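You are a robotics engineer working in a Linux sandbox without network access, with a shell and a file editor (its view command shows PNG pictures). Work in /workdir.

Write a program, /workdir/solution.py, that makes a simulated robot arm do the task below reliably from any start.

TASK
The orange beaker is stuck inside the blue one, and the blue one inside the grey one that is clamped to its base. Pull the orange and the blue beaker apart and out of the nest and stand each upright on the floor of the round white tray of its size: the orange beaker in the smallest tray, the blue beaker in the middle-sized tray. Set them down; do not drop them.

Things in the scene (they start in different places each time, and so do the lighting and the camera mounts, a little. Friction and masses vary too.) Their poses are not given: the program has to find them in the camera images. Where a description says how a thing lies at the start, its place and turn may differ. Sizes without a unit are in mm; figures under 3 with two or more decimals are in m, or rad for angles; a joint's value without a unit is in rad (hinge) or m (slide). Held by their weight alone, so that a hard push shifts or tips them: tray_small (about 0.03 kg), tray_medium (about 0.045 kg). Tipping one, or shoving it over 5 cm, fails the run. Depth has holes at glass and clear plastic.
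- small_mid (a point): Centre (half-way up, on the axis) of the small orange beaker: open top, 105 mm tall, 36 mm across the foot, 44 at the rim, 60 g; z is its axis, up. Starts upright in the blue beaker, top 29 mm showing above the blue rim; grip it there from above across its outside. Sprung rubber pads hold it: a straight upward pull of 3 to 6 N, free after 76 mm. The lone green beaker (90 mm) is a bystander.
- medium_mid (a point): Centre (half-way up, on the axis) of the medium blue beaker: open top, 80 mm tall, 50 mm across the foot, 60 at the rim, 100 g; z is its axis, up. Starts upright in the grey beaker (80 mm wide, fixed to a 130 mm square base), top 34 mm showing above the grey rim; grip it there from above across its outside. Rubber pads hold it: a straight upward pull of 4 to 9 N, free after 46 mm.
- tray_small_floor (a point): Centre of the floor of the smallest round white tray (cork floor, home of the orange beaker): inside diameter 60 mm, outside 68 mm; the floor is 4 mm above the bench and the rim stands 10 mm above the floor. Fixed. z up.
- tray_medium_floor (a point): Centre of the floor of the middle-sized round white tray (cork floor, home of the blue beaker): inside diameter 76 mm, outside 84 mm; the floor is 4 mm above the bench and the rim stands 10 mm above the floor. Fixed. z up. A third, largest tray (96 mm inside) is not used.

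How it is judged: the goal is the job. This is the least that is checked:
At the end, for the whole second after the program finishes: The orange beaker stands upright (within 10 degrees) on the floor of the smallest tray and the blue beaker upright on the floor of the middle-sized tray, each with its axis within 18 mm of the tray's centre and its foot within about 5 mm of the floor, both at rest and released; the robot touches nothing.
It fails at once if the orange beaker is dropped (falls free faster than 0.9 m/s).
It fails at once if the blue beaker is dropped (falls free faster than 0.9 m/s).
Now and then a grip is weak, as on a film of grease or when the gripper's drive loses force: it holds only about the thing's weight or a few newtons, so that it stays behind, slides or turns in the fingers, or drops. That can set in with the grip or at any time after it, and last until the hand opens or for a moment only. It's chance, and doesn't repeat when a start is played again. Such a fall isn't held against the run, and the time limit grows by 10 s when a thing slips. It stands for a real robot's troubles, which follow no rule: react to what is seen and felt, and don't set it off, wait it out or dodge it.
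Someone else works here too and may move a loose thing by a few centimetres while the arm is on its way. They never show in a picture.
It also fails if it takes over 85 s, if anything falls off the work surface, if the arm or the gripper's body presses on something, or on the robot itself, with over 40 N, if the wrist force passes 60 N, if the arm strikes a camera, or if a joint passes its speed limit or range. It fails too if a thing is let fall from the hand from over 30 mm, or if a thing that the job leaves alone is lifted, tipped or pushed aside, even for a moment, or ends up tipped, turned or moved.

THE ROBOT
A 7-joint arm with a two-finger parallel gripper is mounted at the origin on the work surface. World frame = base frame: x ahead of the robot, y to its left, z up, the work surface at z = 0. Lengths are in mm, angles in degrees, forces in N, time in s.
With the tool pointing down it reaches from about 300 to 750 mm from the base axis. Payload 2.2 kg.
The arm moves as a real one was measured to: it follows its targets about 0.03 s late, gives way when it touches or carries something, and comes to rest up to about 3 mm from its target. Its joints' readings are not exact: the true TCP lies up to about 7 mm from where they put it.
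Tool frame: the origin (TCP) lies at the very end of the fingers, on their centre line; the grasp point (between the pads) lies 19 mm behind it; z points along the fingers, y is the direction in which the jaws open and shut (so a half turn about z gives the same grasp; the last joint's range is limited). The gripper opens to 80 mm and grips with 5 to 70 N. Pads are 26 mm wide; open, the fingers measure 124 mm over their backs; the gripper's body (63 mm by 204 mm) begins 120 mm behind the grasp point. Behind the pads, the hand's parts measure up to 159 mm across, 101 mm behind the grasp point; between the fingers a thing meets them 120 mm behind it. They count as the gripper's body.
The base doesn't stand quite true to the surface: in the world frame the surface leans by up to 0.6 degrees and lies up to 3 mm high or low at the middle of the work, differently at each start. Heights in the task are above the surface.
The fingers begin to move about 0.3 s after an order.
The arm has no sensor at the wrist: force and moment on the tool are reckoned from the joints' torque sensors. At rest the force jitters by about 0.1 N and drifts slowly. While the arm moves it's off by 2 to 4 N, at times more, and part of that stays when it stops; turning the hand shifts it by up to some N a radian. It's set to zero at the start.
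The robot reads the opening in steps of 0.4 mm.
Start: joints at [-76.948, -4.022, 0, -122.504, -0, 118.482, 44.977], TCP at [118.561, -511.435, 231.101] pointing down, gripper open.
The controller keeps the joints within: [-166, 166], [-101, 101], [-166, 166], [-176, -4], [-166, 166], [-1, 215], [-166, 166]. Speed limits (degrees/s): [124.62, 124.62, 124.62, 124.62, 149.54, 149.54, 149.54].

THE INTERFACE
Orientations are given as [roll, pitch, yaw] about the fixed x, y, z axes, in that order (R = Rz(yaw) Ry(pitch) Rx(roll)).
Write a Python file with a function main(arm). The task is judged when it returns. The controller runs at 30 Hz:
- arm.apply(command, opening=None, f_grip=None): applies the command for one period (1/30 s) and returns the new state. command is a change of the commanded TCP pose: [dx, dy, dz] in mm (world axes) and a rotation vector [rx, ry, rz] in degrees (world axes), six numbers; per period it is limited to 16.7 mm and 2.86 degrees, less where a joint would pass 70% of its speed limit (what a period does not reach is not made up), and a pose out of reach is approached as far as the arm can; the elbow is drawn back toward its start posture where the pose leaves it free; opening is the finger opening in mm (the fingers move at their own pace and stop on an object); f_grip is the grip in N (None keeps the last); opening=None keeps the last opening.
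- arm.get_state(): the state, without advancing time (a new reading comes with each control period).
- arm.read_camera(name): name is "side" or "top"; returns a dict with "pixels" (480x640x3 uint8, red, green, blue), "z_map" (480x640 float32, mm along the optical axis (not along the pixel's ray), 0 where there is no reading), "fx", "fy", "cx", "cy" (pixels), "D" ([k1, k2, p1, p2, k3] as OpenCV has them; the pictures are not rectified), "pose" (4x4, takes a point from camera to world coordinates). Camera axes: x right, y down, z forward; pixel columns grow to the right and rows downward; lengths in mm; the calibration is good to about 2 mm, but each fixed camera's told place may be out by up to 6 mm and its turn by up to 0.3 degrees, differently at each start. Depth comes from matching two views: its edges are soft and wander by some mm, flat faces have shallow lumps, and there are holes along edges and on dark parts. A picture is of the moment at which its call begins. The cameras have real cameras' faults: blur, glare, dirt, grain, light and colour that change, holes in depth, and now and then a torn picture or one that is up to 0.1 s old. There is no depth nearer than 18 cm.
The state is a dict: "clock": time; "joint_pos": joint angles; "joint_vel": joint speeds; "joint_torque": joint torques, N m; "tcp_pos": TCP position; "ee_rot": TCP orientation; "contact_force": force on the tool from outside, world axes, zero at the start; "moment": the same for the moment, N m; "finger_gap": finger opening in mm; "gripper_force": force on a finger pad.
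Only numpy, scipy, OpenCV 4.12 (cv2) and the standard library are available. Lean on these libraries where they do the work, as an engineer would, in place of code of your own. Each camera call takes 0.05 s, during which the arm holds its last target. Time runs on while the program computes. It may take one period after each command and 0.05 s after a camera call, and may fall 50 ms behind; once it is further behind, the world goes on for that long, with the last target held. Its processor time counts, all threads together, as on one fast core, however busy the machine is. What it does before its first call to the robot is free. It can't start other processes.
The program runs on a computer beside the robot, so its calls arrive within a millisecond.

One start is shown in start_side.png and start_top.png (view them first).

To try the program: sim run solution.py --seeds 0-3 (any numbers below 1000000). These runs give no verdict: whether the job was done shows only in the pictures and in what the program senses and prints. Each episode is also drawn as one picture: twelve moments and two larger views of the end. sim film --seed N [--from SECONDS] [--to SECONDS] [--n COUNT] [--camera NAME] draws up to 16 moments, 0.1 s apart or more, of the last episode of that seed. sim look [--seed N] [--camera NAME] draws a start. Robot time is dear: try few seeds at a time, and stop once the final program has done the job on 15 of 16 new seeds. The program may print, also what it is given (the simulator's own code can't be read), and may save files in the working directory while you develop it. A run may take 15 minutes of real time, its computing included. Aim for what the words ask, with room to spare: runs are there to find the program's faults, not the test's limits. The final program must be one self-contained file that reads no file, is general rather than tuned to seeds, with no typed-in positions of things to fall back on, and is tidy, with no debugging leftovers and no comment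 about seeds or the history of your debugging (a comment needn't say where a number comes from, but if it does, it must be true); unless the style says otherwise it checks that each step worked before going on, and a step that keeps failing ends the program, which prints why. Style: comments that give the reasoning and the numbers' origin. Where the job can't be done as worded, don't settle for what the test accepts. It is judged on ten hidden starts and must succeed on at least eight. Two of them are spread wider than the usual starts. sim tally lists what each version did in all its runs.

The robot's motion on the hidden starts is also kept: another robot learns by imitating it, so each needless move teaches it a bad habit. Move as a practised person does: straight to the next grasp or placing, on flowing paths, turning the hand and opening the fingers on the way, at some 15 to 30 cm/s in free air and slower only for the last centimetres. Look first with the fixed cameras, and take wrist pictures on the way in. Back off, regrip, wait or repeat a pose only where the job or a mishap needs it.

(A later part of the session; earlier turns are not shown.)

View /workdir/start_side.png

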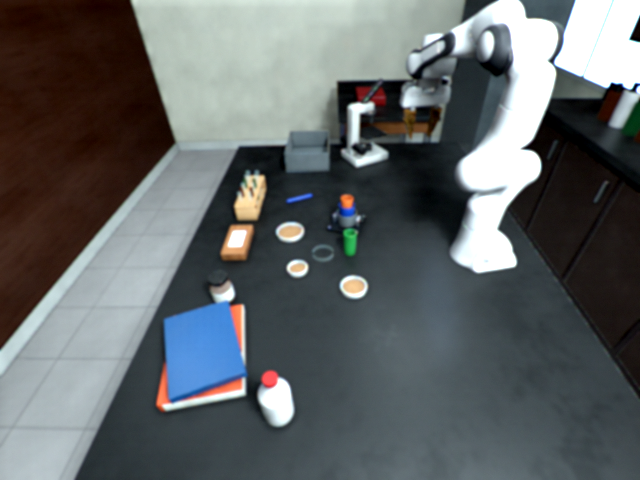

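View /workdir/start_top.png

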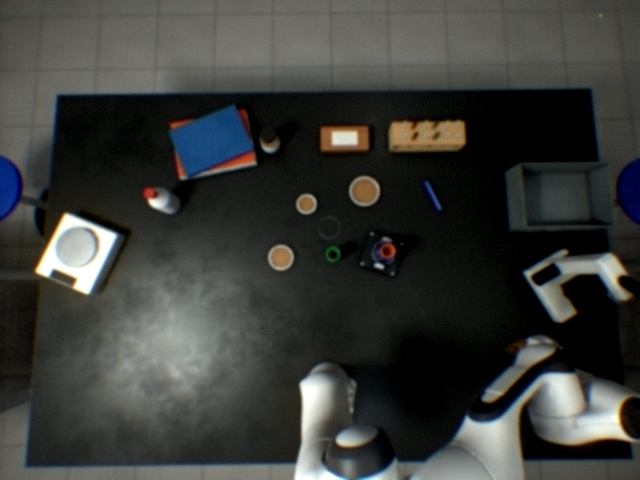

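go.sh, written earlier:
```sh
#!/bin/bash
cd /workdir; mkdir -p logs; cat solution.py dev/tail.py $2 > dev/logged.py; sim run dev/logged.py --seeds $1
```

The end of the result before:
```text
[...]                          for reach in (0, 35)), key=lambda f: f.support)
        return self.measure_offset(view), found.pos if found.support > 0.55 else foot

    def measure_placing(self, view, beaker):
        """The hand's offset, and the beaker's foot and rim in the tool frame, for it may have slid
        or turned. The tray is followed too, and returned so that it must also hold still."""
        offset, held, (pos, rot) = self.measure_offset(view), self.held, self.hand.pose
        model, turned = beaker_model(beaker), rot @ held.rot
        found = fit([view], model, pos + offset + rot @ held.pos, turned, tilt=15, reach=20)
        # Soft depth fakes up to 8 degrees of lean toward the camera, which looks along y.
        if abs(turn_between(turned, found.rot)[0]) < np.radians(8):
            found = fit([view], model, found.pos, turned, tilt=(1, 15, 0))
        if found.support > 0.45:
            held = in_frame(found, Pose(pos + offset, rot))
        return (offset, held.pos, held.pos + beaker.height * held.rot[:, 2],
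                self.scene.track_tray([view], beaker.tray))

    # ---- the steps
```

```bash
cd /workdir && grep -n "\.run(\|until_left" solution.py; cat > /tmp/e.py <<'E'
import sys;sys.path.insert(0,'dev')
from ed import edit
edit(
("TRAY_SUPPORT = 0.42  # in recorded pictures, trays in plain view fitted above this and wrong places below\n",""),
("""def fit_tray(view""","""# In recorded pictures, trays in plain view nearly always fitted better than this, wrong places worse.
TRAY_SUPPORT = 0.42


def fit_tray(view"""),
("""    arcs = ring(inside, 0) + skew, ring(inside, 0) - skew
    lens = np.vstack([arcs[0][length(arcs[0] + skew) <= inside], arcs[1][length(arcs[1] - skew) <= inside]])
    lens = lens + (TRAY_FLOOR + depth / 2) * UP
""","""    circle = ring(inside, 0)
    lens = np.vstack([circle[length(circle + 2 * s) <= inside] + s for s in (skew, -skew)])
    lens = lens + (TRAY_FLOOR + depth / 2) * UP
"""),
("""    trust = np.array([np.minimum(1, strength / 25) * (strength > max(6, np.percentile(strength, 80) / 4)),
                      near[0] & ~near[-1]])
""","""    real = strength > max(6, np.percentile(strength, 80) / 4)
    trust = np.array([np.minimum(1, strength / 25) * real, near[0] & ~near[-1]])
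"""),
("""                rows.append(weight[:, None] * np.c_[outward, np.eye(len(fat))[[2 * i + kind] * len(arms)]])
""","""                by_fat = np.eye(len(fat))[[2 * i + kind] * len(arms)]
                rows.append(weight[:, None] * np.c_[outward, by_fat])
"""),
("""        It drops part of a command when a joint would go too fast. The arm was measured to stay within
        3 mm (6 at full speed) and 1.2 degrees of the command before, and to give 1 mm for 2 N. What it
        lags beyond that has been dropped, and is made up bit by bit.
""","""        It drops part of a command when a joint would go too fast. As measured, the arm otherwise
        keeps within about 3 mm (6 at full speed) and 1 degree of the command before, and gives 1 mm
        for 2 N. Any lag beyond that has been dropped, and is made up bit by bit.
"""),
("""        self.command = Pose(goal.pos + 0.3 * beyond(pos - before.pos, usual),
                            turn(0.3 * beyond(turn_between(before.rot, rot), np.radians(1.5))) @ goal.rot)
""","""        lag = beyond(pos - before.pos, usual)
        twist = beyond(turn_between(before.rot, rot), np.radians(1.5))
        self.command = Pose(goal.pos + 0.3 * lag, turn(0.3 * twist) @ goal.rot)
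"""),
("""    def run(self, until_left=0):
        while len(self.legs) > until_left:
""","""    def run(self):
        while self.legs:
"""),
("""        while self.command.pos[2] > until_z and (self.legs or self.command.pos[2] > self.lead.pos[2] + 0.1):
""","""        while self.command.pos[2] > until_z and (self.legs or self.trail[0].pos[2] > self.lead.pos[2]):
"""),
("""            line[i:j + 1, 2] = np.maximum(line[i:j + 1, 2], np.linspace(needed[i], needed[j], j - i + 1))
""","""            chord = np.linspace(needed[i], needed[j], j - i + 1)
            line[i:j + 1, 2] = np.maximum(line[i:j + 1, 2], chord)
"""),
("""            pos = foot + axis * (beaker.height - beaker.shows + GRIP_MARGIN + self.shallower) - self.offset
""","""            tips = beaker.height - beaker.shows + GRIP_MARGIN + self.shallower
            pos = foot + tips * axis - self.offset
"""),
("""            self.offset, foot, rim, _ = self.sight(goal, gate, lambda v: self.measure_placing(v, beaker))
""","""            self.offset, foot, rim, _ = self.sight(goal, gate, self.measure_placing, beaker)
"""),
("self.sight(goal, gate, lambda view: self.measure_grasp(view, beaker))","self.sight(goal, gate, self.measure_grasp, beaker)"),
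("def sight(self, goal, gate, measure):","def sight(self, goal, gate, measure, beaker):"),
("measure(self.side_view())","measure(self.side_view(), beaker)"),
("""            todo = [b for b in (ORANGE, BLUE) if self.scene.shows_gone(views, b) and not self.recover(b)]
""","""            gone = [beaker for beaker in (ORANGE, BLUE) if self.scene.shows_gone(views, beaker)]
            todo = [beaker for beaker in gone if not self.recover(beaker)]
"""),
("""            views = self.both_views()
            pose = self.scene.search(views, beaker, self.seen_hand())
""","""            views, hand = self.both_views(), self.seen_hand()
            pose = self.scene.search_nest(views, beaker, hand) or self.scene.search(views, beaker, hand)
"""),
("""        # The trays show sharply in both cameras, so they tie the top one to the seen frame.
""","""        # Trays that show well in both cameras tie the top one to the seen frame. Without any, the
        # told poses have to do.
"""),
("""        if not shifts:
            raise Mishap("no tray shows in both cameras")
        self.top_shift = np.median(shifts, axis=0)
""","""        self.top_shift = np.median(shifts, axis=0) if shifts else np.zeros(3)
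"""),
("""                orange = fit(order, beaker_model(ORANGE, nested=True), seat,
                             slack=(20, 20, 0), reach=20)
                blue = fit(order, beaker_model(BLUE, nested=True),
                           orange.pos + BLUE_SEAT, slack=1)
""","""                orange = fit(order, beaker_model(ORANGE, nested=True), seat, slack=(20, 20, 0), reach=20)
                blue = fit(order, beaker_model(BLUE, nested=True), orange.pos + BLUE_SEAT, slack=1)
"""),
("""pos + self.offset, rot,
                    reach=20)""","""pos + self.offset, rot, reach=20)"""),
("""            resting = [fit(views, model,
                           under - way""","""            resting = [fit(views, model, under - way"""),
("""stand_up(-axis).T,
                      slack=30, tilt=30)""","""stand_up(-axis).T, slack=30, tilt=30)"""),
("        pose = self.look_close(beaker) or self.look_close(beaker) or","        # A second look at the same place makes up for a torn picture.\n        pose = self.look_close(beaker) or self.look_close(beaker) or"),
("""        self.skyline""" if False else '''    """What is known of the trays, the beakers and the things in the way."""

''','''    """What is known of the trays, the beakers and the things in the way."""

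    # The grid of the height maps: cell size, the corner with the least x and y, cells each way.
'''),
)
E
python /tmp/e.py; awk 'length>105{print FNR": "$0}' solution.py; python -m pyflakes solution.py 2>&1 | head; sed -n '/---- the steps/,$p' solution.py; python dev/t13.py | cut -c1-100 | head -4
```

```text
790:    def run(self, until_left=0):
791:        while len(self.legs) > until_left:
795:        self.run()
977:        hand.run()
1232:        Job(arm).run()
526:         reverse = fit(views, model, best.pos + beaker.height * axis, stand_up(-axis).T, slack=30, tilt=30)
    # ---- the steps

    def pick(self, beaker):
        goal, plan = self.plan_grasp(beaker)
        self.set_off(*plan)
        try:
            goal = self.reach(beaker, goal)
        except Blocked:
            self.blocked.append(goal)
            raise
        # With 17 mm left the tips are past the rim, and the rest takes about as long as the
        # fingers need to start (0.3 s): that is the moment to order them shut.
        self.hand.opening = beaker.foot - 15
        if self.hand.descend(goal.pos[2] + 0.5):
            self.hand.rise_to(self.hand.pose.pos[2] + GRIP_MARGIN / 2)
        self.grip(beaker)

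    def reach(self, beaker, goal):
        """Correct the grasp by sight and come down to 17 mm above it; returns the corrected grasp."""
        hand, scene = self.hand, self.scene
        foot, rot = scene.beakers[beaker]
        top = (beaker_solid(beaker).corners @ rot.T + foot)[:, 2].max()
        gate = top - self.offset[2] - goal.pos[2] + GATE
        self.exit_z = goal.pos[2] + gate + GATE
        hand.reaching = True
        offset, seen = self.sight(goal, gate, self.measure_grasp, beaker)
        goal = Pose(goal.pos + (seen - foot) - (offset - self.offset), goal.rot)
        self.offset, scene.beakers[beaker] = offset, Pose(seen, rot)
        if length(seen - foot) > 12:
            raise Mishap("it has moved, and perhaps turned")
        self.aim(goal, gate, (0, CLOSE_SPEED))
        if hand.descend(goal.pos[2] + 17):
            raise Blocked
        hand.reaching = False
        return goal

    def grip(self, beaker):
        """Use the closing time for a new look round, then check that the gap fits the beaker."""
        hand, scene = self.hand, self.scene
        views = self.both_views()
        scene.track_tray(views, beaker.tray)
        hand.step()
        scene.note_obstacles(views, self.seen_hand())
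        gaps = deque(maxlen=3)
        for _ in range(round(1.5 / PERIOD)):
            hand.step()
            gaps.append(hand.gap)
            if len(gaps) == 3 and np.ptp(gaps) < 0.5 and hand.gap < WIDE_OPEN - 3:
                break
        # The soft fingers read about 4 mm less than the width they hold.
        if not beaker.foot - 7 < hand.gap < beaker.rim + 2:
            # Too wide a gap is the next beaker's rim, so the next try is a shallower one.
            self.shallower = 6 * (hand.gap > beaker.rim)
            raise Mishap(f"the fingers stopped at {hand.gap:.0f} mm, which is not the beaker")
        hand.held_gap = hand.gap
        # The flat pads bring the beaker's axis into the plane half-way between them.
        foot, rot = in_frame(scene.beakers[beaker], self.seen_hand())
        self.held = Pose(foot * [1, 0, 1], stand_up(unit(rot[:, 2] * [1, 0, 1])).T)

    def carry(self, beaker):
        """Pull straight up until the beaker is free, go over to the tray and aim at its floor."""
        hand, scene = self.hand, self.scene
        foot, gate = scene.beakers[beaker].pos, TRAY_HEIGHT - TRAY_FLOOR + GATE
        stuck = scene.outer_rim(beaker) - foot[2] if scene.is_nested(beaker, foot) else 0
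        start = Pose(hand.lead.pos + (stuck + CARRY_MARGIN) * UP, hand.lead.rot)
        found = self.plan_carry(beaker, self.held, start, hand.joints)
        for _ in range(ATTEMPTS):
            if not found:
                raise Mishap("the tray is out of reach with this grip")
            goal, plan = found
            self.set_off(*plan)
            self.offset, foot, rim, _ = self.sight(goal, gate, self.measure_placing, beaker)
            self.held = Pose(foot, stand_up(unit(rim - foot)).T)
            aimed = self.placing(beaker, self.held, goal.rot)
            lean = tilt_of(goal.rot @ self.held.rot[:, 2])
            if length(aimed.pos - goal.pos) < 16 and lean <= HARMLESS_TILT:
                return aimed
            # The tray has been moved or the beaker has shifted in the fingers: go over and re-aim.
            found = self.plan_carry(beaker, self.held, hand.lead, hand.joints, gate + 5, GATE)
        raise Mishap("the beaker will not stay over the tray")

    def set_down(self, beaker, goal):
        """Lower until something is felt; returns how far above the tray's floor that was."""
        hand, gate = self.hand, TRAY_HEIGHT - TRAY_FLOOR + GATE
        floor = self.scene.floor(beaker)
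        self.scene.beakers[beaker] = Pose(floor, UPRIGHT)
        self.exit_z = floor[2] - self.offset[2] + beaker.height + 2 * GATE
        self.aim(goal, gate, (7, CLOSE_SPEED), (-10, TOUCH_SPEED))
        # A slippery grip may slide down the standing beaker unfelt: 10 mm past the floor will do.
        hand.descend(goal.pos[2] - 9.5)
        return hand.pose.pos[2] - goal.pos[2]

    def release(self, beaker):
        hand, scene = self.hand, self.scene
        hand.held_gap, self.held, hand.opening = None, None, WIDE_OPEN
        for _ in range(round(1.5 / PERIOD)):
            hand.step()
            if hand.gap > beaker.rim + 6:
                break
        else:
            raise Mishap("the fingers do not open")
        # The fingers spoil part of the outline, so less of it will do if the depth agrees.
        views = [self.side_view()]
        if scene.shows_gone(views, beaker) or not scene.shows_home(views, beaker, support=0.3):
            raise Mishap("the beaker is not seen standing in its tray")

    def place(self, beaker):
        for attempt in range(ATTEMPTS):
            try:
                goal = self.carry(beaker)
                # The rim is 10 mm up. Felt a little high again after a fresh aim, it is the height
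                # that is off; higher still, the hand has met something and needs another pose.
                early = self.set_down(beaker, goal)
                if early > 16:
                    self.blocked.append(goal)
                if early > 7 + 3 * attempt:
                    raise Mishap(f"it touched down {early:.0f} mm too high")
                return self.release(beaker)
            except Mishap as mishap:
                if not self.hand.held_gap:
                    raise
                self.report(beaker, mishap)
        raise Failure(f"the {beaker.name} beaker, still in the hand, cannot be set down")

    def report(self, beaker, mishap):
        print(f"{self.hand.state['clock']:.1f} s, {beaker.name} beaker: {mishap}.")

    def recover(self, beaker):
        """Open, get clear and find where the beaker has got to; True if that is its tray."""
        hand, scene = self.hand, self.scene
        self.held, hand.opening, hand.reaching = None, WIDE_OPEN, False
        hand.rise_to(self.exit_z)
        hand.settle()
        # A second look at the same place makes up for a torn picture.
        pose = self.look_close(beaker) or self.look_close(beaker) or self.look_around(beaker)
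        scene.beakers[beaker] = pose
        return scene.is_home(beaker, pose)

    def look_close(self, beaker):
        """The beaker's pose if it has stayed in the nest or stands in its tray."""
        scene, views = self.scene, self.both_views()
        if scene.shows_home(views, beaker):
            return Pose(scene.floor(beaker), UPRIGHT)
        return scene.search_nest(views, beaker, self.seen_hand())

    def look_around(self, beaker):
        """The pose of a fallen beaker, once two looks agree, for it may still be rolling."""
        self.step_aside()
        last, misses = None, 0
        for _ in range(30):
            views, hand = self.both_views(), self.seen_hand()
            pose = self.scene.search_nest(views, beaker, hand) or self.scene.search(views, beaker, hand)
            if pose and last and length(pose.pos - last.pos) < 3:
                self.scene.track_tray(views, beaker.tray)
                return pose
            last, misses = pose, misses + (not pose)
            if not pose and misses in (3, 6):
                self.step_aside()
        raise Failure(f"the {beaker.name} beaker is nowhere to be seen at rest")

    def step_aside(self):
        """Uncover what is under the arm: swing up to 40 degrees toward the start, which hides nothing.

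        The last joint unwinds meanwhile, so that it can turn either way to the next grasp.
        """
        start, home = self.hand.lead, self.start.pos
        bearing, last = np.arctan2([start.pos[1], home[1]], [start.pos[0], home[0]])
        swing = turn(np.clip(last - bearing, *np.radians([-40, 40])) * UP)
        unwind = turn(-np.clip(self.hand.joints[6], *np.radians([-120, 120])) * UP)
        goal = Pose(np.r_[unit((swing @ start.pos)[:2]) * length(home[:2]), home[2]],
                    swing @ stand_up(-start.rot[:, 2]) @ start.rot @ unwind)
        start = Pose(start.pos + CARRY_MARGIN * UP, start.rot)
        bulk = Bulk(hand_probes(WIDE_OPEN), CARRY_MARGIN, None)
        self.hand.follow(self.route(start, goal, bulk), TRAVEL_SPEED)
        self.hand.settle()

    def transfer(self, beaker):
        for _ in range(GRIPS):
            try:
                self.pick(beaker)
                return self.place(beaker)
            except Mishap as mishap:
                self.report(beaker, mishap)
            if self.recover(beaker):
                return
        raise Failure(f"the {beaker.name} beaker failed {GRIPS} times")

    def run(self):
        todo = [ORANGE, BLUE]
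        for _ in range(ATTEMPTS):
            for beaker in todo:
                self.transfer(beaker)
            self.hand.rise_to(self.exit_z)
            self.hand.settle()
            views = self.both_views()
            gone = [beaker for beaker in (ORANGE, BLUE) if self.scene.shows_gone(views, beaker)]
            todo = [beaker for beaker in gone if not self.recover(beaker)]
            if not todo:
                return
        raise Failure("the beakers do not stay in their trays")


def main(arm):
    cv2.setNumThreads(1)
    try:
        Job(arm).run()
    except (Failure, Mishap) as why:
        print(f"Stopped: {why}.")
    else:
        print("Done: each beaker was seen standing in its tray.")
Traceback (most recent call last):
  File "/workdir/dev/t13.py", line 11, in <module>
    print(n[-10:],'%.2f %.2f'%(t1-t,t2-t1),s.top_shift,'nest',s.nest,s.nest-o.nest,[(s.trays[k]-o.trays[k])[:2] for k in (68,84)],s.skyline.max())
                                                                                                                                  ^^^^^^^^^^^^^
AttributeError: 'function' object has no attribute 'max'
```

```bash
cd /workdir && cat > /tmp/e.py <<'E'
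import sys;sys.path.insert(0,'dev')
from ed import edit
edit(("        reverse = fit(views, model, best.pos + beaker.height * axis, stand_up(-axis).T, slack=30, tilt=30)\n","        rim = best.pos + beaker.height * axis\n        reverse = fit(views, model, rim, stand_up(-axis).T, slack=30, tilt=30)\n"))
E
python /tmp/e.py; sim run solution.py --seeds 100-103
```

```text
seed 100: ran (15.9 s, 0.3 s of it while the program computed)
  peaks (forces smoothed over 0.04 s; joint_speed as a share of its limit): {'wrist_N': 7.42, 'joint_speed': 0.53}
  printed:
    Done: each beaker was seen standing in its tray.
seed 101: ran (16.65 s, 0.32 s of it while the program computed)
  peaks (forces smoothed over 0.04 s; joint_speed as a share of its limit): {'wrist_N': 7.98, 'joint_speed': 0.26}
  printed:
    Done: each beaker was seen standing in its tray.
seed 102: ran (27.32 s, 0.35 s of it while the program computed)
  peaks (forces smoothed over 0.04 s; joint_speed as a share of its limit): {'wrist_N': 9.07, 'joint_speed': 0.61}; upsets: ['tray_small was moved 26 mm at 5.2 s']
  printed:
    6.6 s, orange beaker: it touched down 7 mm too high.
    Stopped: the orange beaker is nowhere to be seen at rest.
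seed 103: ran (16.61 s, 0.34 s of it while the program computed)
  peaks (forces smoothed over 0.04 s; joint_speed as a share of its limit): {'wrist_N': 7.53, 'joint_speed': 0.24}; upsets: ['tray_small was moved 18 mm at 1.5 s']
  printed:
    Done: each beaker was seen standing in its tray.
seed 100 drawn, picture: /workdir/pics/film_47_100.png
seed 101 drawn, picture: /workdir/pics/film_47_101.png
seed 102 drawn, picture: /workdir/pics/film_47_102.png
seed 103 drawn, picture: /workdir/pics/film_47_103.png
4 run
```

View /workdir/pics/film_47_102.png

```bash
cd /workdir && sim film --seed 102 --from 5 --to 10 --n 16 --camera side
```

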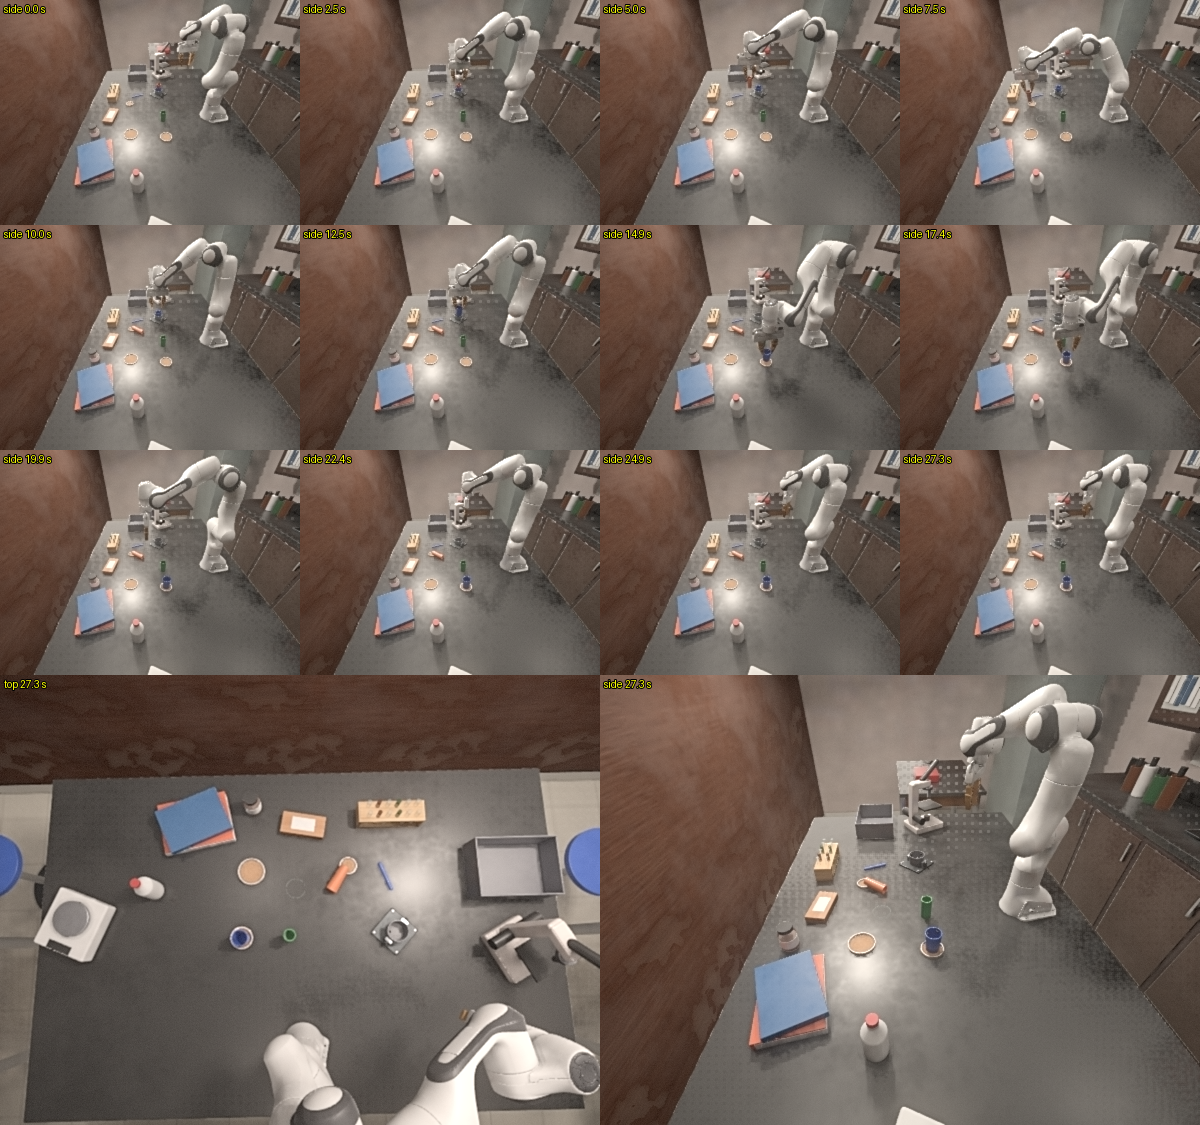

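```text
picture: /workdir/pics/part_1_102.png
```

```bash
cd /workdir && mv logs/* old/; dev/go.sh 102; f=$(ls logs/*.pkl); python dev/rep.py ${f%.pkl} | awk '$1<9.5'; python dev/rep.py ${f%.pkl} | awk '$1>16' | head -60
```

```text
seed 102: ran (23.9 s, 0.45 s of it while the program computed)
  peaks (forces smoothed over 0.04 s; joint_speed as a share of its limit): {'wrist_N': 8.53, 'joint_speed': 0.37}; upsets: ['tray_small was moved 26 mm at 5.2 s']
  printed:
    11.9 s, blue beaker: the beaker slipped out of the fingers.
    14.8 s, blue beaker: the beaker slipped out of the fingers.
    Done: each beaker was seen standing in its tray.
    logs/r_1799227593170600555 end 22.6
seed 102 drawn, picture: /workdir/pics/film_48_102.png
1 run
0.21      #1 tray x1 [ 675.8 -216.     3.6] moved [ -8.2 -18.    0. ] tilt [ 0. -0.] sup 0.25
0.21      #1 tray x1 [ 684.8 -197.8    3.1] moved [ 0.8  0.2 -0. ] tilt [0. 0.] sup 0.87
0.21      #1 tray x1 [383.6 211.8   4. ] moved [ -6.4 -13.2   0. ] tilt [ 0. -0.] sup 0.49
0.26      #1 tray x1 [389.6 224.5   6.7] moved [-0.4 -0.5 -0. ] tilt [-0. -0.] sup 0.83
0.26      #1 tray x1 [642.8 175.1   3.9] moved [ -2.2 -10.9   0. ] tilt [-0. -0.] sup 0.03
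0.26      #1 tray x1 [646.5 187.5   6.5] moved [ 1.5  1.5 -0. ] tilt [-0.  0.] sup 0.89
0.31      #1 orange x2 [ 395.4 -362.9   22.6] moved [ -3.6 -13.5  -0. ] tilt [-0.  0.] sup 0.82
0.31      #1 blue x2 [ 397.  -362.6   15.4] moved [ 1.6  0.3 -3.1] tilt [0. 0.] sup 0.67
0.36 pick in 
1.94      #2 orange x1 [ 395.9 -362.5   22.6] moved [0.5 0.4 0. ] tilt [0. 0.] sup 0.63
1.94      #2 fingers x1 [ 397.7 -362.6  177. ] moved [ 3.5 -0.5 13.4] tilt [0.1 0.1] sup 0.74
2.06      #3 orange x1 [ 396.1 -362.5   22.3] moved [ 0.7  0.4 -0.2] tilt [0. 0.] sup 0.62
2.06      #3 fingers x1 [ 400.2 -362.   170.5] moved [ 3.7 -0.3 12.9] tilt [0.  0.1] sup 0.69
2.06 sight out [[   0.6   -6.7   11.8] [ 396.  -362.5   22.5]]
3.16      #5 tray x1 [ 676.7 -213.4    3.6] moved [-2.2 -3.   0. ] tilt [ 0. -0.] sup 0.21
3.16      #5 tray x1 [ 679.1 -210.7    3.6] moved [ 0.3 -0.2  0. ] tilt [ 0. -0.] sup 0.52
3.56 grip out (40.19800000000001, 34.99998684274033, array([1.9, 1.2, 2.8]), array([ 0.6, -6.7, 11.8]))
3.56 carry in 
5.87      #6 fingers x1 [ 676.8 -214.   137.1] moved [-1.1 -3.1 -2.2] tilt [0.3 0.1] sup 0.67
5.87      #6 orange x1 [ 680.1 -213.1   47.9] moved [ 2.9 -0.3 -2.7] tilt [-1.9  1.6] sup 0.87
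5.87      #6 orange x1 [ 680.2 -211.3   48.1] moved [0.1 1.8 0.2] tilt [-2.3 -0.1] sup 0.86
5.87      #6 tray x1 [ 654.5 -204.7    3.6] moved [-24.6   5.9   0. ] tilt [0. 0.] sup 0.33
5.99      #7 fingers x1 [ 679.7 -214.3  131.6] moved [-0.  -3.5 -1.8] tilt [0.  0.1] sup 0.70
5.99      #7 orange x1 [ 681.  -211.5   42.3] moved [ 1.4  1.6 -2.7] tilt [-0.5 -0.6] sup 0.80
5.99      #7 orange x1 [ 681.4 -211.7   42.2] moved [ 0.4 -0.2 -0.1] tilt [-0.6 -0.3] sup 0.79
5.99      #7 tray x1 [ 655.2 -206.4    3.6] moved [-23.9   4.3   0. ] tilt [0. 0.] sup 0.46
6.11      #8 fingers x1 [ 677.7 -215.9  127.2] moved [-0.7 -2.8 -1. ] tilt [-0.1  0. ] sup 0.62
6.11      #8 orange x1 [ 679.1 -216.9   37.4] moved [ 1.6 -2.1 -3.3] tilt [-1.1  3.6] sup 0.84
6.11      #8 orange x1 [ 678.3 -213.2   38.3] moved [-0.9  3.8  0.9] tilt [-0.1  0.2] sup 0.81
6.11      #8 tray x1 [ 655.7 -205.8    3.6] moved [0.5 0.6 0. ] tilt [0. 0.] sup 0.47
6.11 sight out [[   0.2   -9.9   10.4] [  -2.5   -1.3   89.1] [  -2.5   -0.6  -15.9] [ 655.4 -206.1    3.6]]
6.59      #9 fingers x1 [ 658.8 -210.5  122.1] moved [ 0.2  0.3 -0.2] tilt [-0.1 -0.1] sup 0.67
6.59      #9 orange x1 [ 659.9 -205.7   31. ] moved [ 0.2  2.5 -2. ] tilt [-0.3 -1. ] sup 0.84
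6.59      #9 orange x1 [ 660.5 -206.9   30.9] moved [ 0.5 -1.2 -0.1] tilt [-0.8  0. ] sup 0.81
6.59      #9 tray x1 [ 652.6 -203.     3.6] moved [-3.1  2.8 -0. ] tilt [ 0. -0.] sup 0.31
6.71      #10 fingers x1 [ 653.5 -208.6  123.5] moved [-0.1  0.6  1. ] tilt [-0.1 -0.2] sup 0.66
6.71      #10 orange x1 [ 654.2 -207.9   29.8] moved [-0.3 -1.7 -4.5] tilt [ 0.2 -0.1] sup 0.83
6.71      #10 orange x1 [ 654.9 -208.2   29.7] moved [ 0.7 -0.3 -0.2] tilt [-0.7  0.1] sup 0.84
6.71      #10 tray x1 [ 660.9 -198.5    3.6] moved [ 5.2  7.3 -0. ] tilt [ 0. -0.] sup 0.28
6.71 sight out [[   0.3   -9.5   10.7] [  -2.2   -1.9   92.5] [  -2.1   -0.2  -12.5] [ 655.7 -205.8    3.6]]
7.67 set_down out (array([-0.2, -1.1, -5.6]), np.float64(-5.577088759249989))
7.67 release in 
8.19      #11 tray x1 [ 657.9 -202.1    3.6] moved [ 2.2  3.8 -0. ] tilt [ 0. -0.] sup 0.33
8.19      #11 orange x1 [ 656.3 -207.2    7.6] moved [ 0.6 -1.4 -0. ] tilt [0. 0.] sup 0.77
8.19 pick in 
logs/r_1799227593170600555
16.89      #27 tray x1 [384.  211.4   4. ] moved [-0. -0.  0.] tilt [-0. -0.] sup 0.54
17.12 grip out (54.924, 34.999899133108556, array([ 2.3, -0.1, -0.2]), array([ 1.2, -5.9, 11.2]))
17.12 carry in 
20.27      #28 fingers x1 [385.2 205.3 111.1] moved [ 2.9 -2.4 -1.7] tilt [-0.1  0.1] sup 0.62
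20.27      #28 blue x1 [386.4 207.9  57.2] moved [1.4 2.2 2.6] tilt [-3.1 -1.5] sup 0.75
20.27      #28 blue x1 [386.4 207.   56.9] moved [ 0.  -0.8 -0.4] tilt [-2.3 -0.2] sup 0.74
20.27      #28 tray x1 [384.3 212.3   4. ] moved [ 0.4  0.9 -0. ] tilt [ 0. -0.] sup 0.53
20.38      #29 fingers x1 [386.  208.6 104.4] moved [ 3.  -2.7  0.1] tilt [-0.1  0. ] sup 0.59
20.38      #29 blue x1 [386.4 210.1  48.4] moved [0.6 1.2 0.5] tilt [-2.3  1. ] sup 0.76
20.38      #29 blue x1 [386.9 210.9  48.6] moved [0.5 0.8 0.2] tilt [-3.2 -0.1] sup 0.78
20.38      #29 tray x1 [385.4 211.4   4. ] moved [ 1.1 -0.8 -0. ] tilt [-0. -0.] sup 0.59
20.38 sight out [[  4.2  -8.5  10.4] [ -1.7  -1.6  55.1] [ -2.4   2.3 -24.8] [384.9 211.8   4. ]]
21.15 set_down out (array([ 0.1, -0.8,  1.7]), np.float64(1.690881236272105))
21.15 release in 
21.67      #30 tray x1 [382.6 211.8   4. ] moved [-2.8  0.4 -0. ] tilt [ 0. -0.] sup 0.48
21.67      #30 blue x1 [384.2 210.8   8. ] moved [ 1.6 -1.   0. ] tilt [-0. -0.] sup 0.77
```

```bash
cd /workdir && cat > dev/t18.py <<'E'
import sys,glob;sys.path.insert(0,'.');sys.path.insert(0,'dev')
from solution import *
from rep import load
from show import sheet
L=load(glob.glob('logs/*.pkl')[0][:-4]);P=L['pics'];T=[]
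for i,p in ((1,(679,-211,4)),(6,(655,-206,4)),(9,(655,-206,4)),(1,(384,211,4)),(1,(642,175,4))):
    v=View('side',P[i][2]);u0,v0=(v.project(np.array([p],float))[0,:2]-[25,28]).astype(int)
    c=v.pixels[v0:v0+50,u0:u0+50];z=lambda a:cv2.resize(np.clip(a,0,255).astype(np.uint8),None,fx=7,fy=7,interpolation=cv2.INTER_CUBIC)
    g=lambda a:np.dstack([a]*3)
    T.append([z(c[...,::-1]),z(g(v.tinted(WHITE_TINT)[v0:v0+50,u0:u0+50])),z(g(60+2*v.tinted(AMBER_TINT)[v0:v0+50,u0:u0+50]))])
sheet([t[k] for k in range(3) for t in T],5)
E
python dev/t18.py
```

View /workdir/pics/a.png

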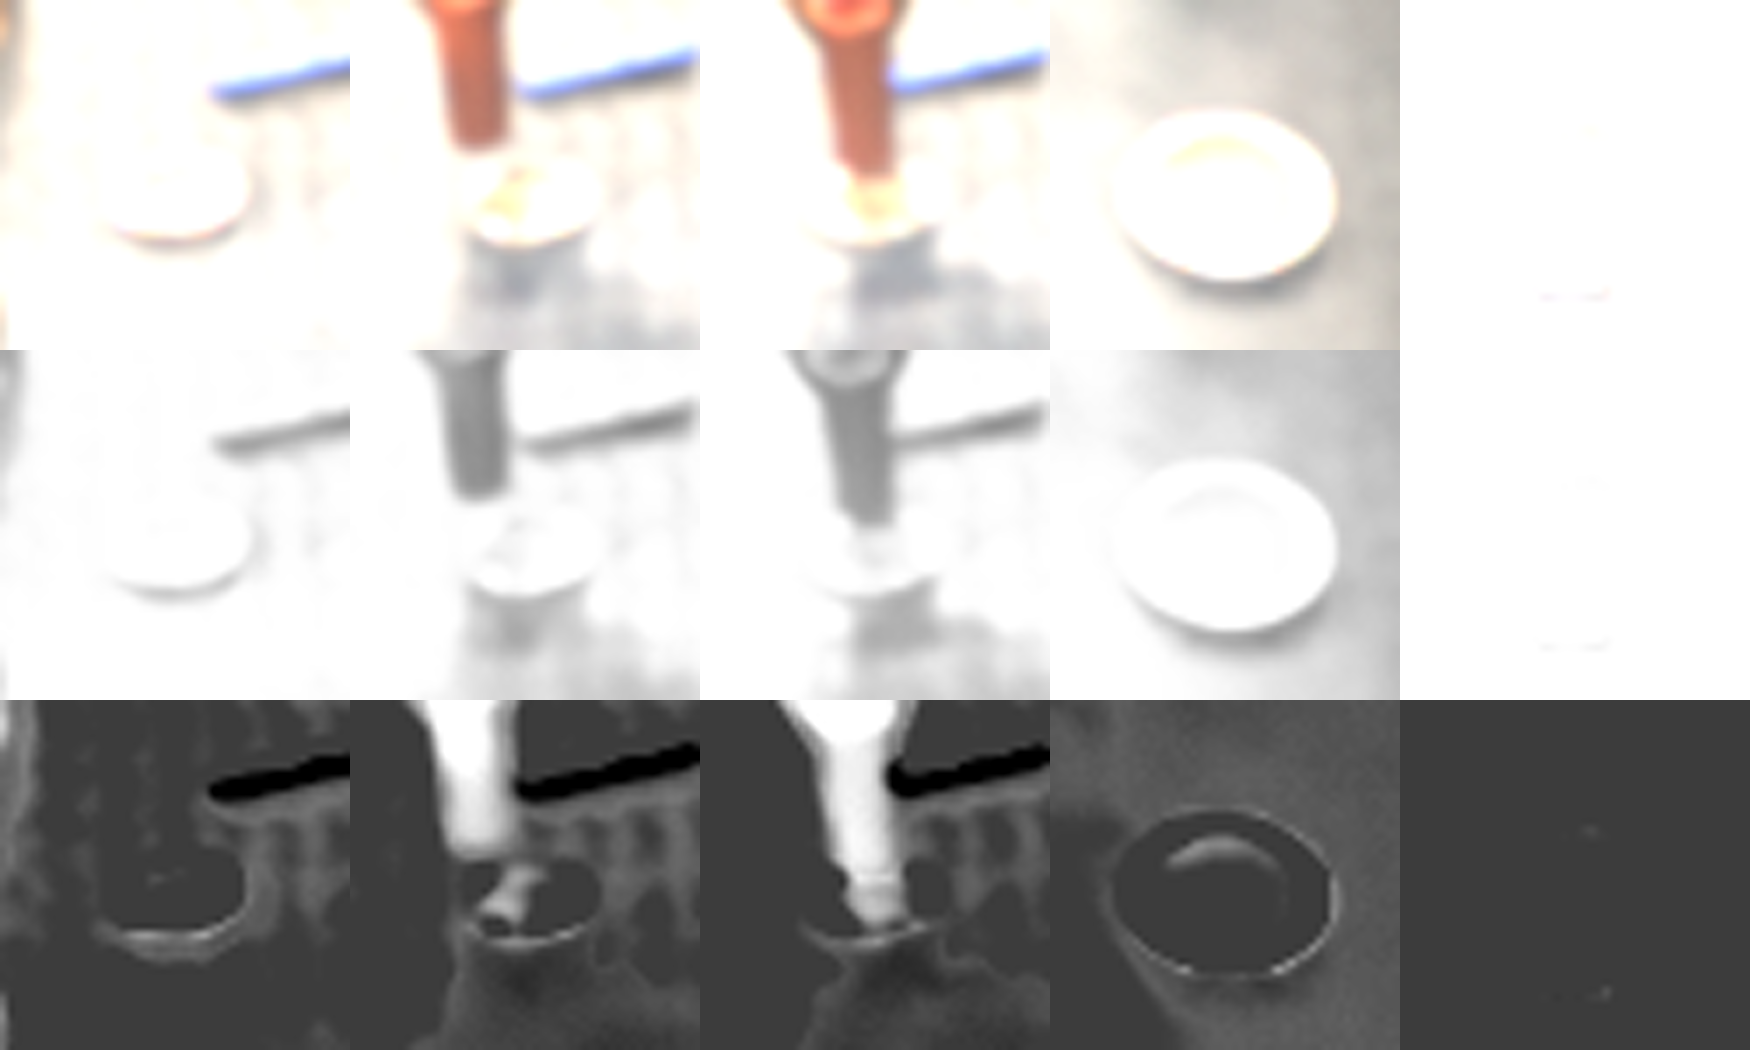

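```bash
cd /workdir && cat > /tmp/e.py <<'E'
import sys;sys.path.insert(0,'dev')
from ed import edit
s=open('solution.py').read()
a=s.index("    def step_aside(self):");b=s.index("    def transfer(self")
edit(
('''        """Follow a tray that someone may have moved, in the first view that shows it."""
        old = self.trays[size]
        for view in views:
            found = fit_tray(view, size, old, reach=55)
            if found.support > TRAY_SUPPORT and length(found.pos - old) < 70:
                self.trays[size] = self.bench.under(found.pos)
                break
        return self.trays[size]
''','''        """Follow a tray that someone may have moved, in the first view that shows it.

        A fit too faint to go by still confirms the tray if it lands on the known place.
        """
        old = self.trays[size]
        for view in views:
            found = fit_tray(view, size, old, reach=55)
            moved = length(found.pos - old)
            if found.support > TRAY_SUPPORT and moved < 70:
                self.trays[size] = self.bench.under(found.pos)
                self.confirmed.add(size)
                break
            if found.support > TRAY_SUPPORT / 2 and moved < 7:
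                self.confirmed.add(size)
        return self.trays[size]
'''),
("""                      for size, (s, t) in pairs.items()}
""","""                      for size, (s, t) in pairs.items()}
        self.confirmed = set()      # trays seen at their known places since this was last cleared
"""),
("""        load = np.vstack([ring(beaker.rim / 2, z, 8) for z in (0, beaker.height / 2, beaker.height)])
        bulk = Bulk(np.vstack([hand_probes(beaker.rim), load @ held.rot.T + held.pos]), margin, beaker)
""","""        bulk = Bulk(laden_probes(beaker, held), margin, beaker)
"""),
("""class Hand:
""","""def laden_probes(beaker, held):
    load = np.vstack([ring(beaker.rim / 2, z, 8) for z in (0, beaker.height / 2, beaker.height)])
    return np.vstack([hand_probes(beaker.rim), load @ held.rot.T + held.pos])


class Hand:
"""),
('''    def carry(self, beaker):
        """Pull straight up until the beaker is free, go over to the tray and aim at its floor."""
''','''    def carry(self, beaker, may_peek):
        """Pull straight up until the beaker is free, go over to the tray and aim at its floor."""
'''),
("""            self.set_off(*plan)
            self.offset, foot, rim, _ =""","""            self.set_off(*plan)
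            scene.confirmed.clear()
            self.offset, foot, rim, _ ="""),
("""            aimed = self.placing(beaker, self.held, goal.rot)
""","""            if may_peek and beaker.tray not in scene.confirmed:
                raise Mishap("the side camera cannot tell whether the tray is still there")
            may_peek = False
            aimed = self.placing(beaker, self.held, goal.rot)
"""),
("""                goal = self.carry(beaker)
""","""                if attempt:
                    self.peek(beaker)
                goal = self.carry(beaker, must_see=not attempt)
"""),
("""    def place(self, beaker):
""",'''    def peek(self, beaker):
        """Carry the beaker aside and find its tray from the top, where the glare is different."""
        self.step_aside(Bulk(laden_probes(beaker, self.held), CARRY_MARGIN, beaker))
        self.scene.track_tray(self.both_views()[::-1], beaker.tray)

    def place(self, beaker):
'''),
(s[a:b],'''    def step_aside(self, bulk):
        """Uncover what is under the arm: swing up to 40 degrees toward the start, which hides nothing.

        An empty hand straightens and unwinds meanwhile, to be able to turn either way to a grasp.
        """
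        (pos, rot), home = self.hand.lead, self.start.pos
        bearing, last = np.arctan2([pos[1], home[1]], [pos[0], home[0]])
        swing = turn(np.clip(last - bearing, *np.radians([-40, 40])) * UP)
        unwind = turn(-np.clip(self.hand.joints[6], *np.radians([-120, 120])) * UP)
        goal = Pose(np.r_[unit((swing @ pos)[:2]) * length(home[:2]), home[2]],
                    rot if bulk.load else swing @ stand_up(-rot[:, 2]) @ rot @ unwind)
        self.hand.follow(self.route(Pose(pos + CARRY_MARGIN * UP, rot), goal, bulk), TRAVEL_SPEED)
        self.hand.settle()

'''),
("""        self.step_aside()
        last, misses""","""        bulk = Bulk(hand_probes(WIDE_OPEN), CARRY_MARGIN, None)
        self.step_aside(bulk)
        last, misses"""),
("                self.step_aside()\n","                self.step_aside(bulk)\n"),
)
s=open('solution.py').read().replace('may_peek','must_see');open('solution.py','w').write(s)
E
python /tmp/e.py; sed -n '/    def carry/,/def report/p' solution.py
```

```text
    def carry(self, beaker, must_see):
        """Pull straight up until the beaker is free, go over to the tray and aim at its floor."""
        hand, scene = self.hand, self.scene
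        foot, gate = scene.beakers[beaker].pos, TRAY_HEIGHT - TRAY_FLOOR + GATE
        stuck = scene.outer_rim(beaker) - foot[2] if scene.is_nested(beaker, foot) else 0
        start = Pose(hand.lead.pos + (stuck + CARRY_MARGIN) * UP, hand.lead.rot)
        found = self.plan_carry(beaker, self.held, start, hand.joints)
        for _ in range(ATTEMPTS):
            if not found:
                raise Mishap("the tray is out of reach with this grip")
            goal, plan = found
            self.set_off(*plan)
            scene.confirmed.clear()
            self.offset, foot, rim, _ = self.sight(goal, gate, self.measure_placing, beaker)
            self.held = Pose(foot, stand_up(unit(rim - foot)).T)
            if must_see and beaker.tray not in scene.confirmed:
                raise Mishap("the side camera cannot tell whether the tray is still there")
            must_see = False
            aimed = self.placing(beaker, self.held, goal.rot)
            lean = tilt_of(goal.rot @ self.held.rot[:, 2])
            if length(aimed.pos - goal.pos) < 16 and lean <= HARMLESS_TILT:
                return aimed
            # The tray has been moved or the beaker has shifted in the fingers: go over and re-aim.
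            found = self.plan_carry(beaker, self.held, hand.lead, hand.joints, gate + 5, GATE)
        raise Mishap("the beaker will not stay over the tray")

    def set_down(self, beaker, goal):
        """Lower until something is felt; returns how far above the tray's floor that was."""
        hand, gate = self.hand, TRAY_HEIGHT - TRAY_FLOOR + GATE
        floor = self.scene.floor(beaker)
        self.scene.beakers[beaker] = Pose(floor, UPRIGHT)
        self.exit_z = floor[2] - self.offset[2] + beaker.height + 2 * GATE
        self.aim(goal, gate, (7, CLOSE_SPEED), (-10, TOUCH_SPEED))
        # A slippery grip may slide down the standing beaker unfelt: 10 mm past the floor will do.
        hand.descend(goal.pos[2] - 9.5)
        return hand.pose.pos[2] - goal.pos[2]

    def release(self, beaker):
        hand, scene = self.hand, self.scene
        hand.held_gap, self.held, hand.opening = None, None, WIDE_OPEN
        for _ in range(round(1.5 / PERIOD)):
            hand.step()
            if hand.gap > beaker.rim + 6:
                break
        else:
            raise Mishap("the fingers do not open")
        # The fingers spoil part of the outline, so less of it will do if the depth agrees.
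        views = [self.side_view()]
        if scene.shows_gone(views, beaker) or not scene.shows_home(views, beaker, support=0.3):
            raise Mishap("the beaker is not seen standing in its tray")

    def peek(self, beaker):
        """Carry the beaker aside and find its tray from the top, where the glare is different."""
        self.step_aside(Bulk(laden_probes(beaker, self.held), CARRY_MARGIN, beaker))
        self.scene.track_tray(self.both_views()[::-1], beaker.tray)

    def place(self, beaker):
        for attempt in range(ATTEMPTS):
            try:
                if attempt:
                    self.peek(beaker)
                goal = self.carry(beaker, must_see=not attempt)
                # The rim is 10 mm up. Felt a little high again after a fresh aim, it is the height
                # that is off; higher still, the hand has met something and needs another pose.
                early = self.set_down(beaker, goal)
                if early > 16:
                    self.blocked.append(goal)
                if early > 7 + 3 * attempt:
                    raise Mishap(f"it touched down {early:.0f} mm too high")
                return self.release(beaker)
            except Mishap as mishap:
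                if not self.hand.held_gap:
                    raise
                self.report(beaker, mishap)
        raise Failure(f"the {beaker.name} beaker, still in the hand, cannot be set down")

    def report(self, beaker, mishap):
```

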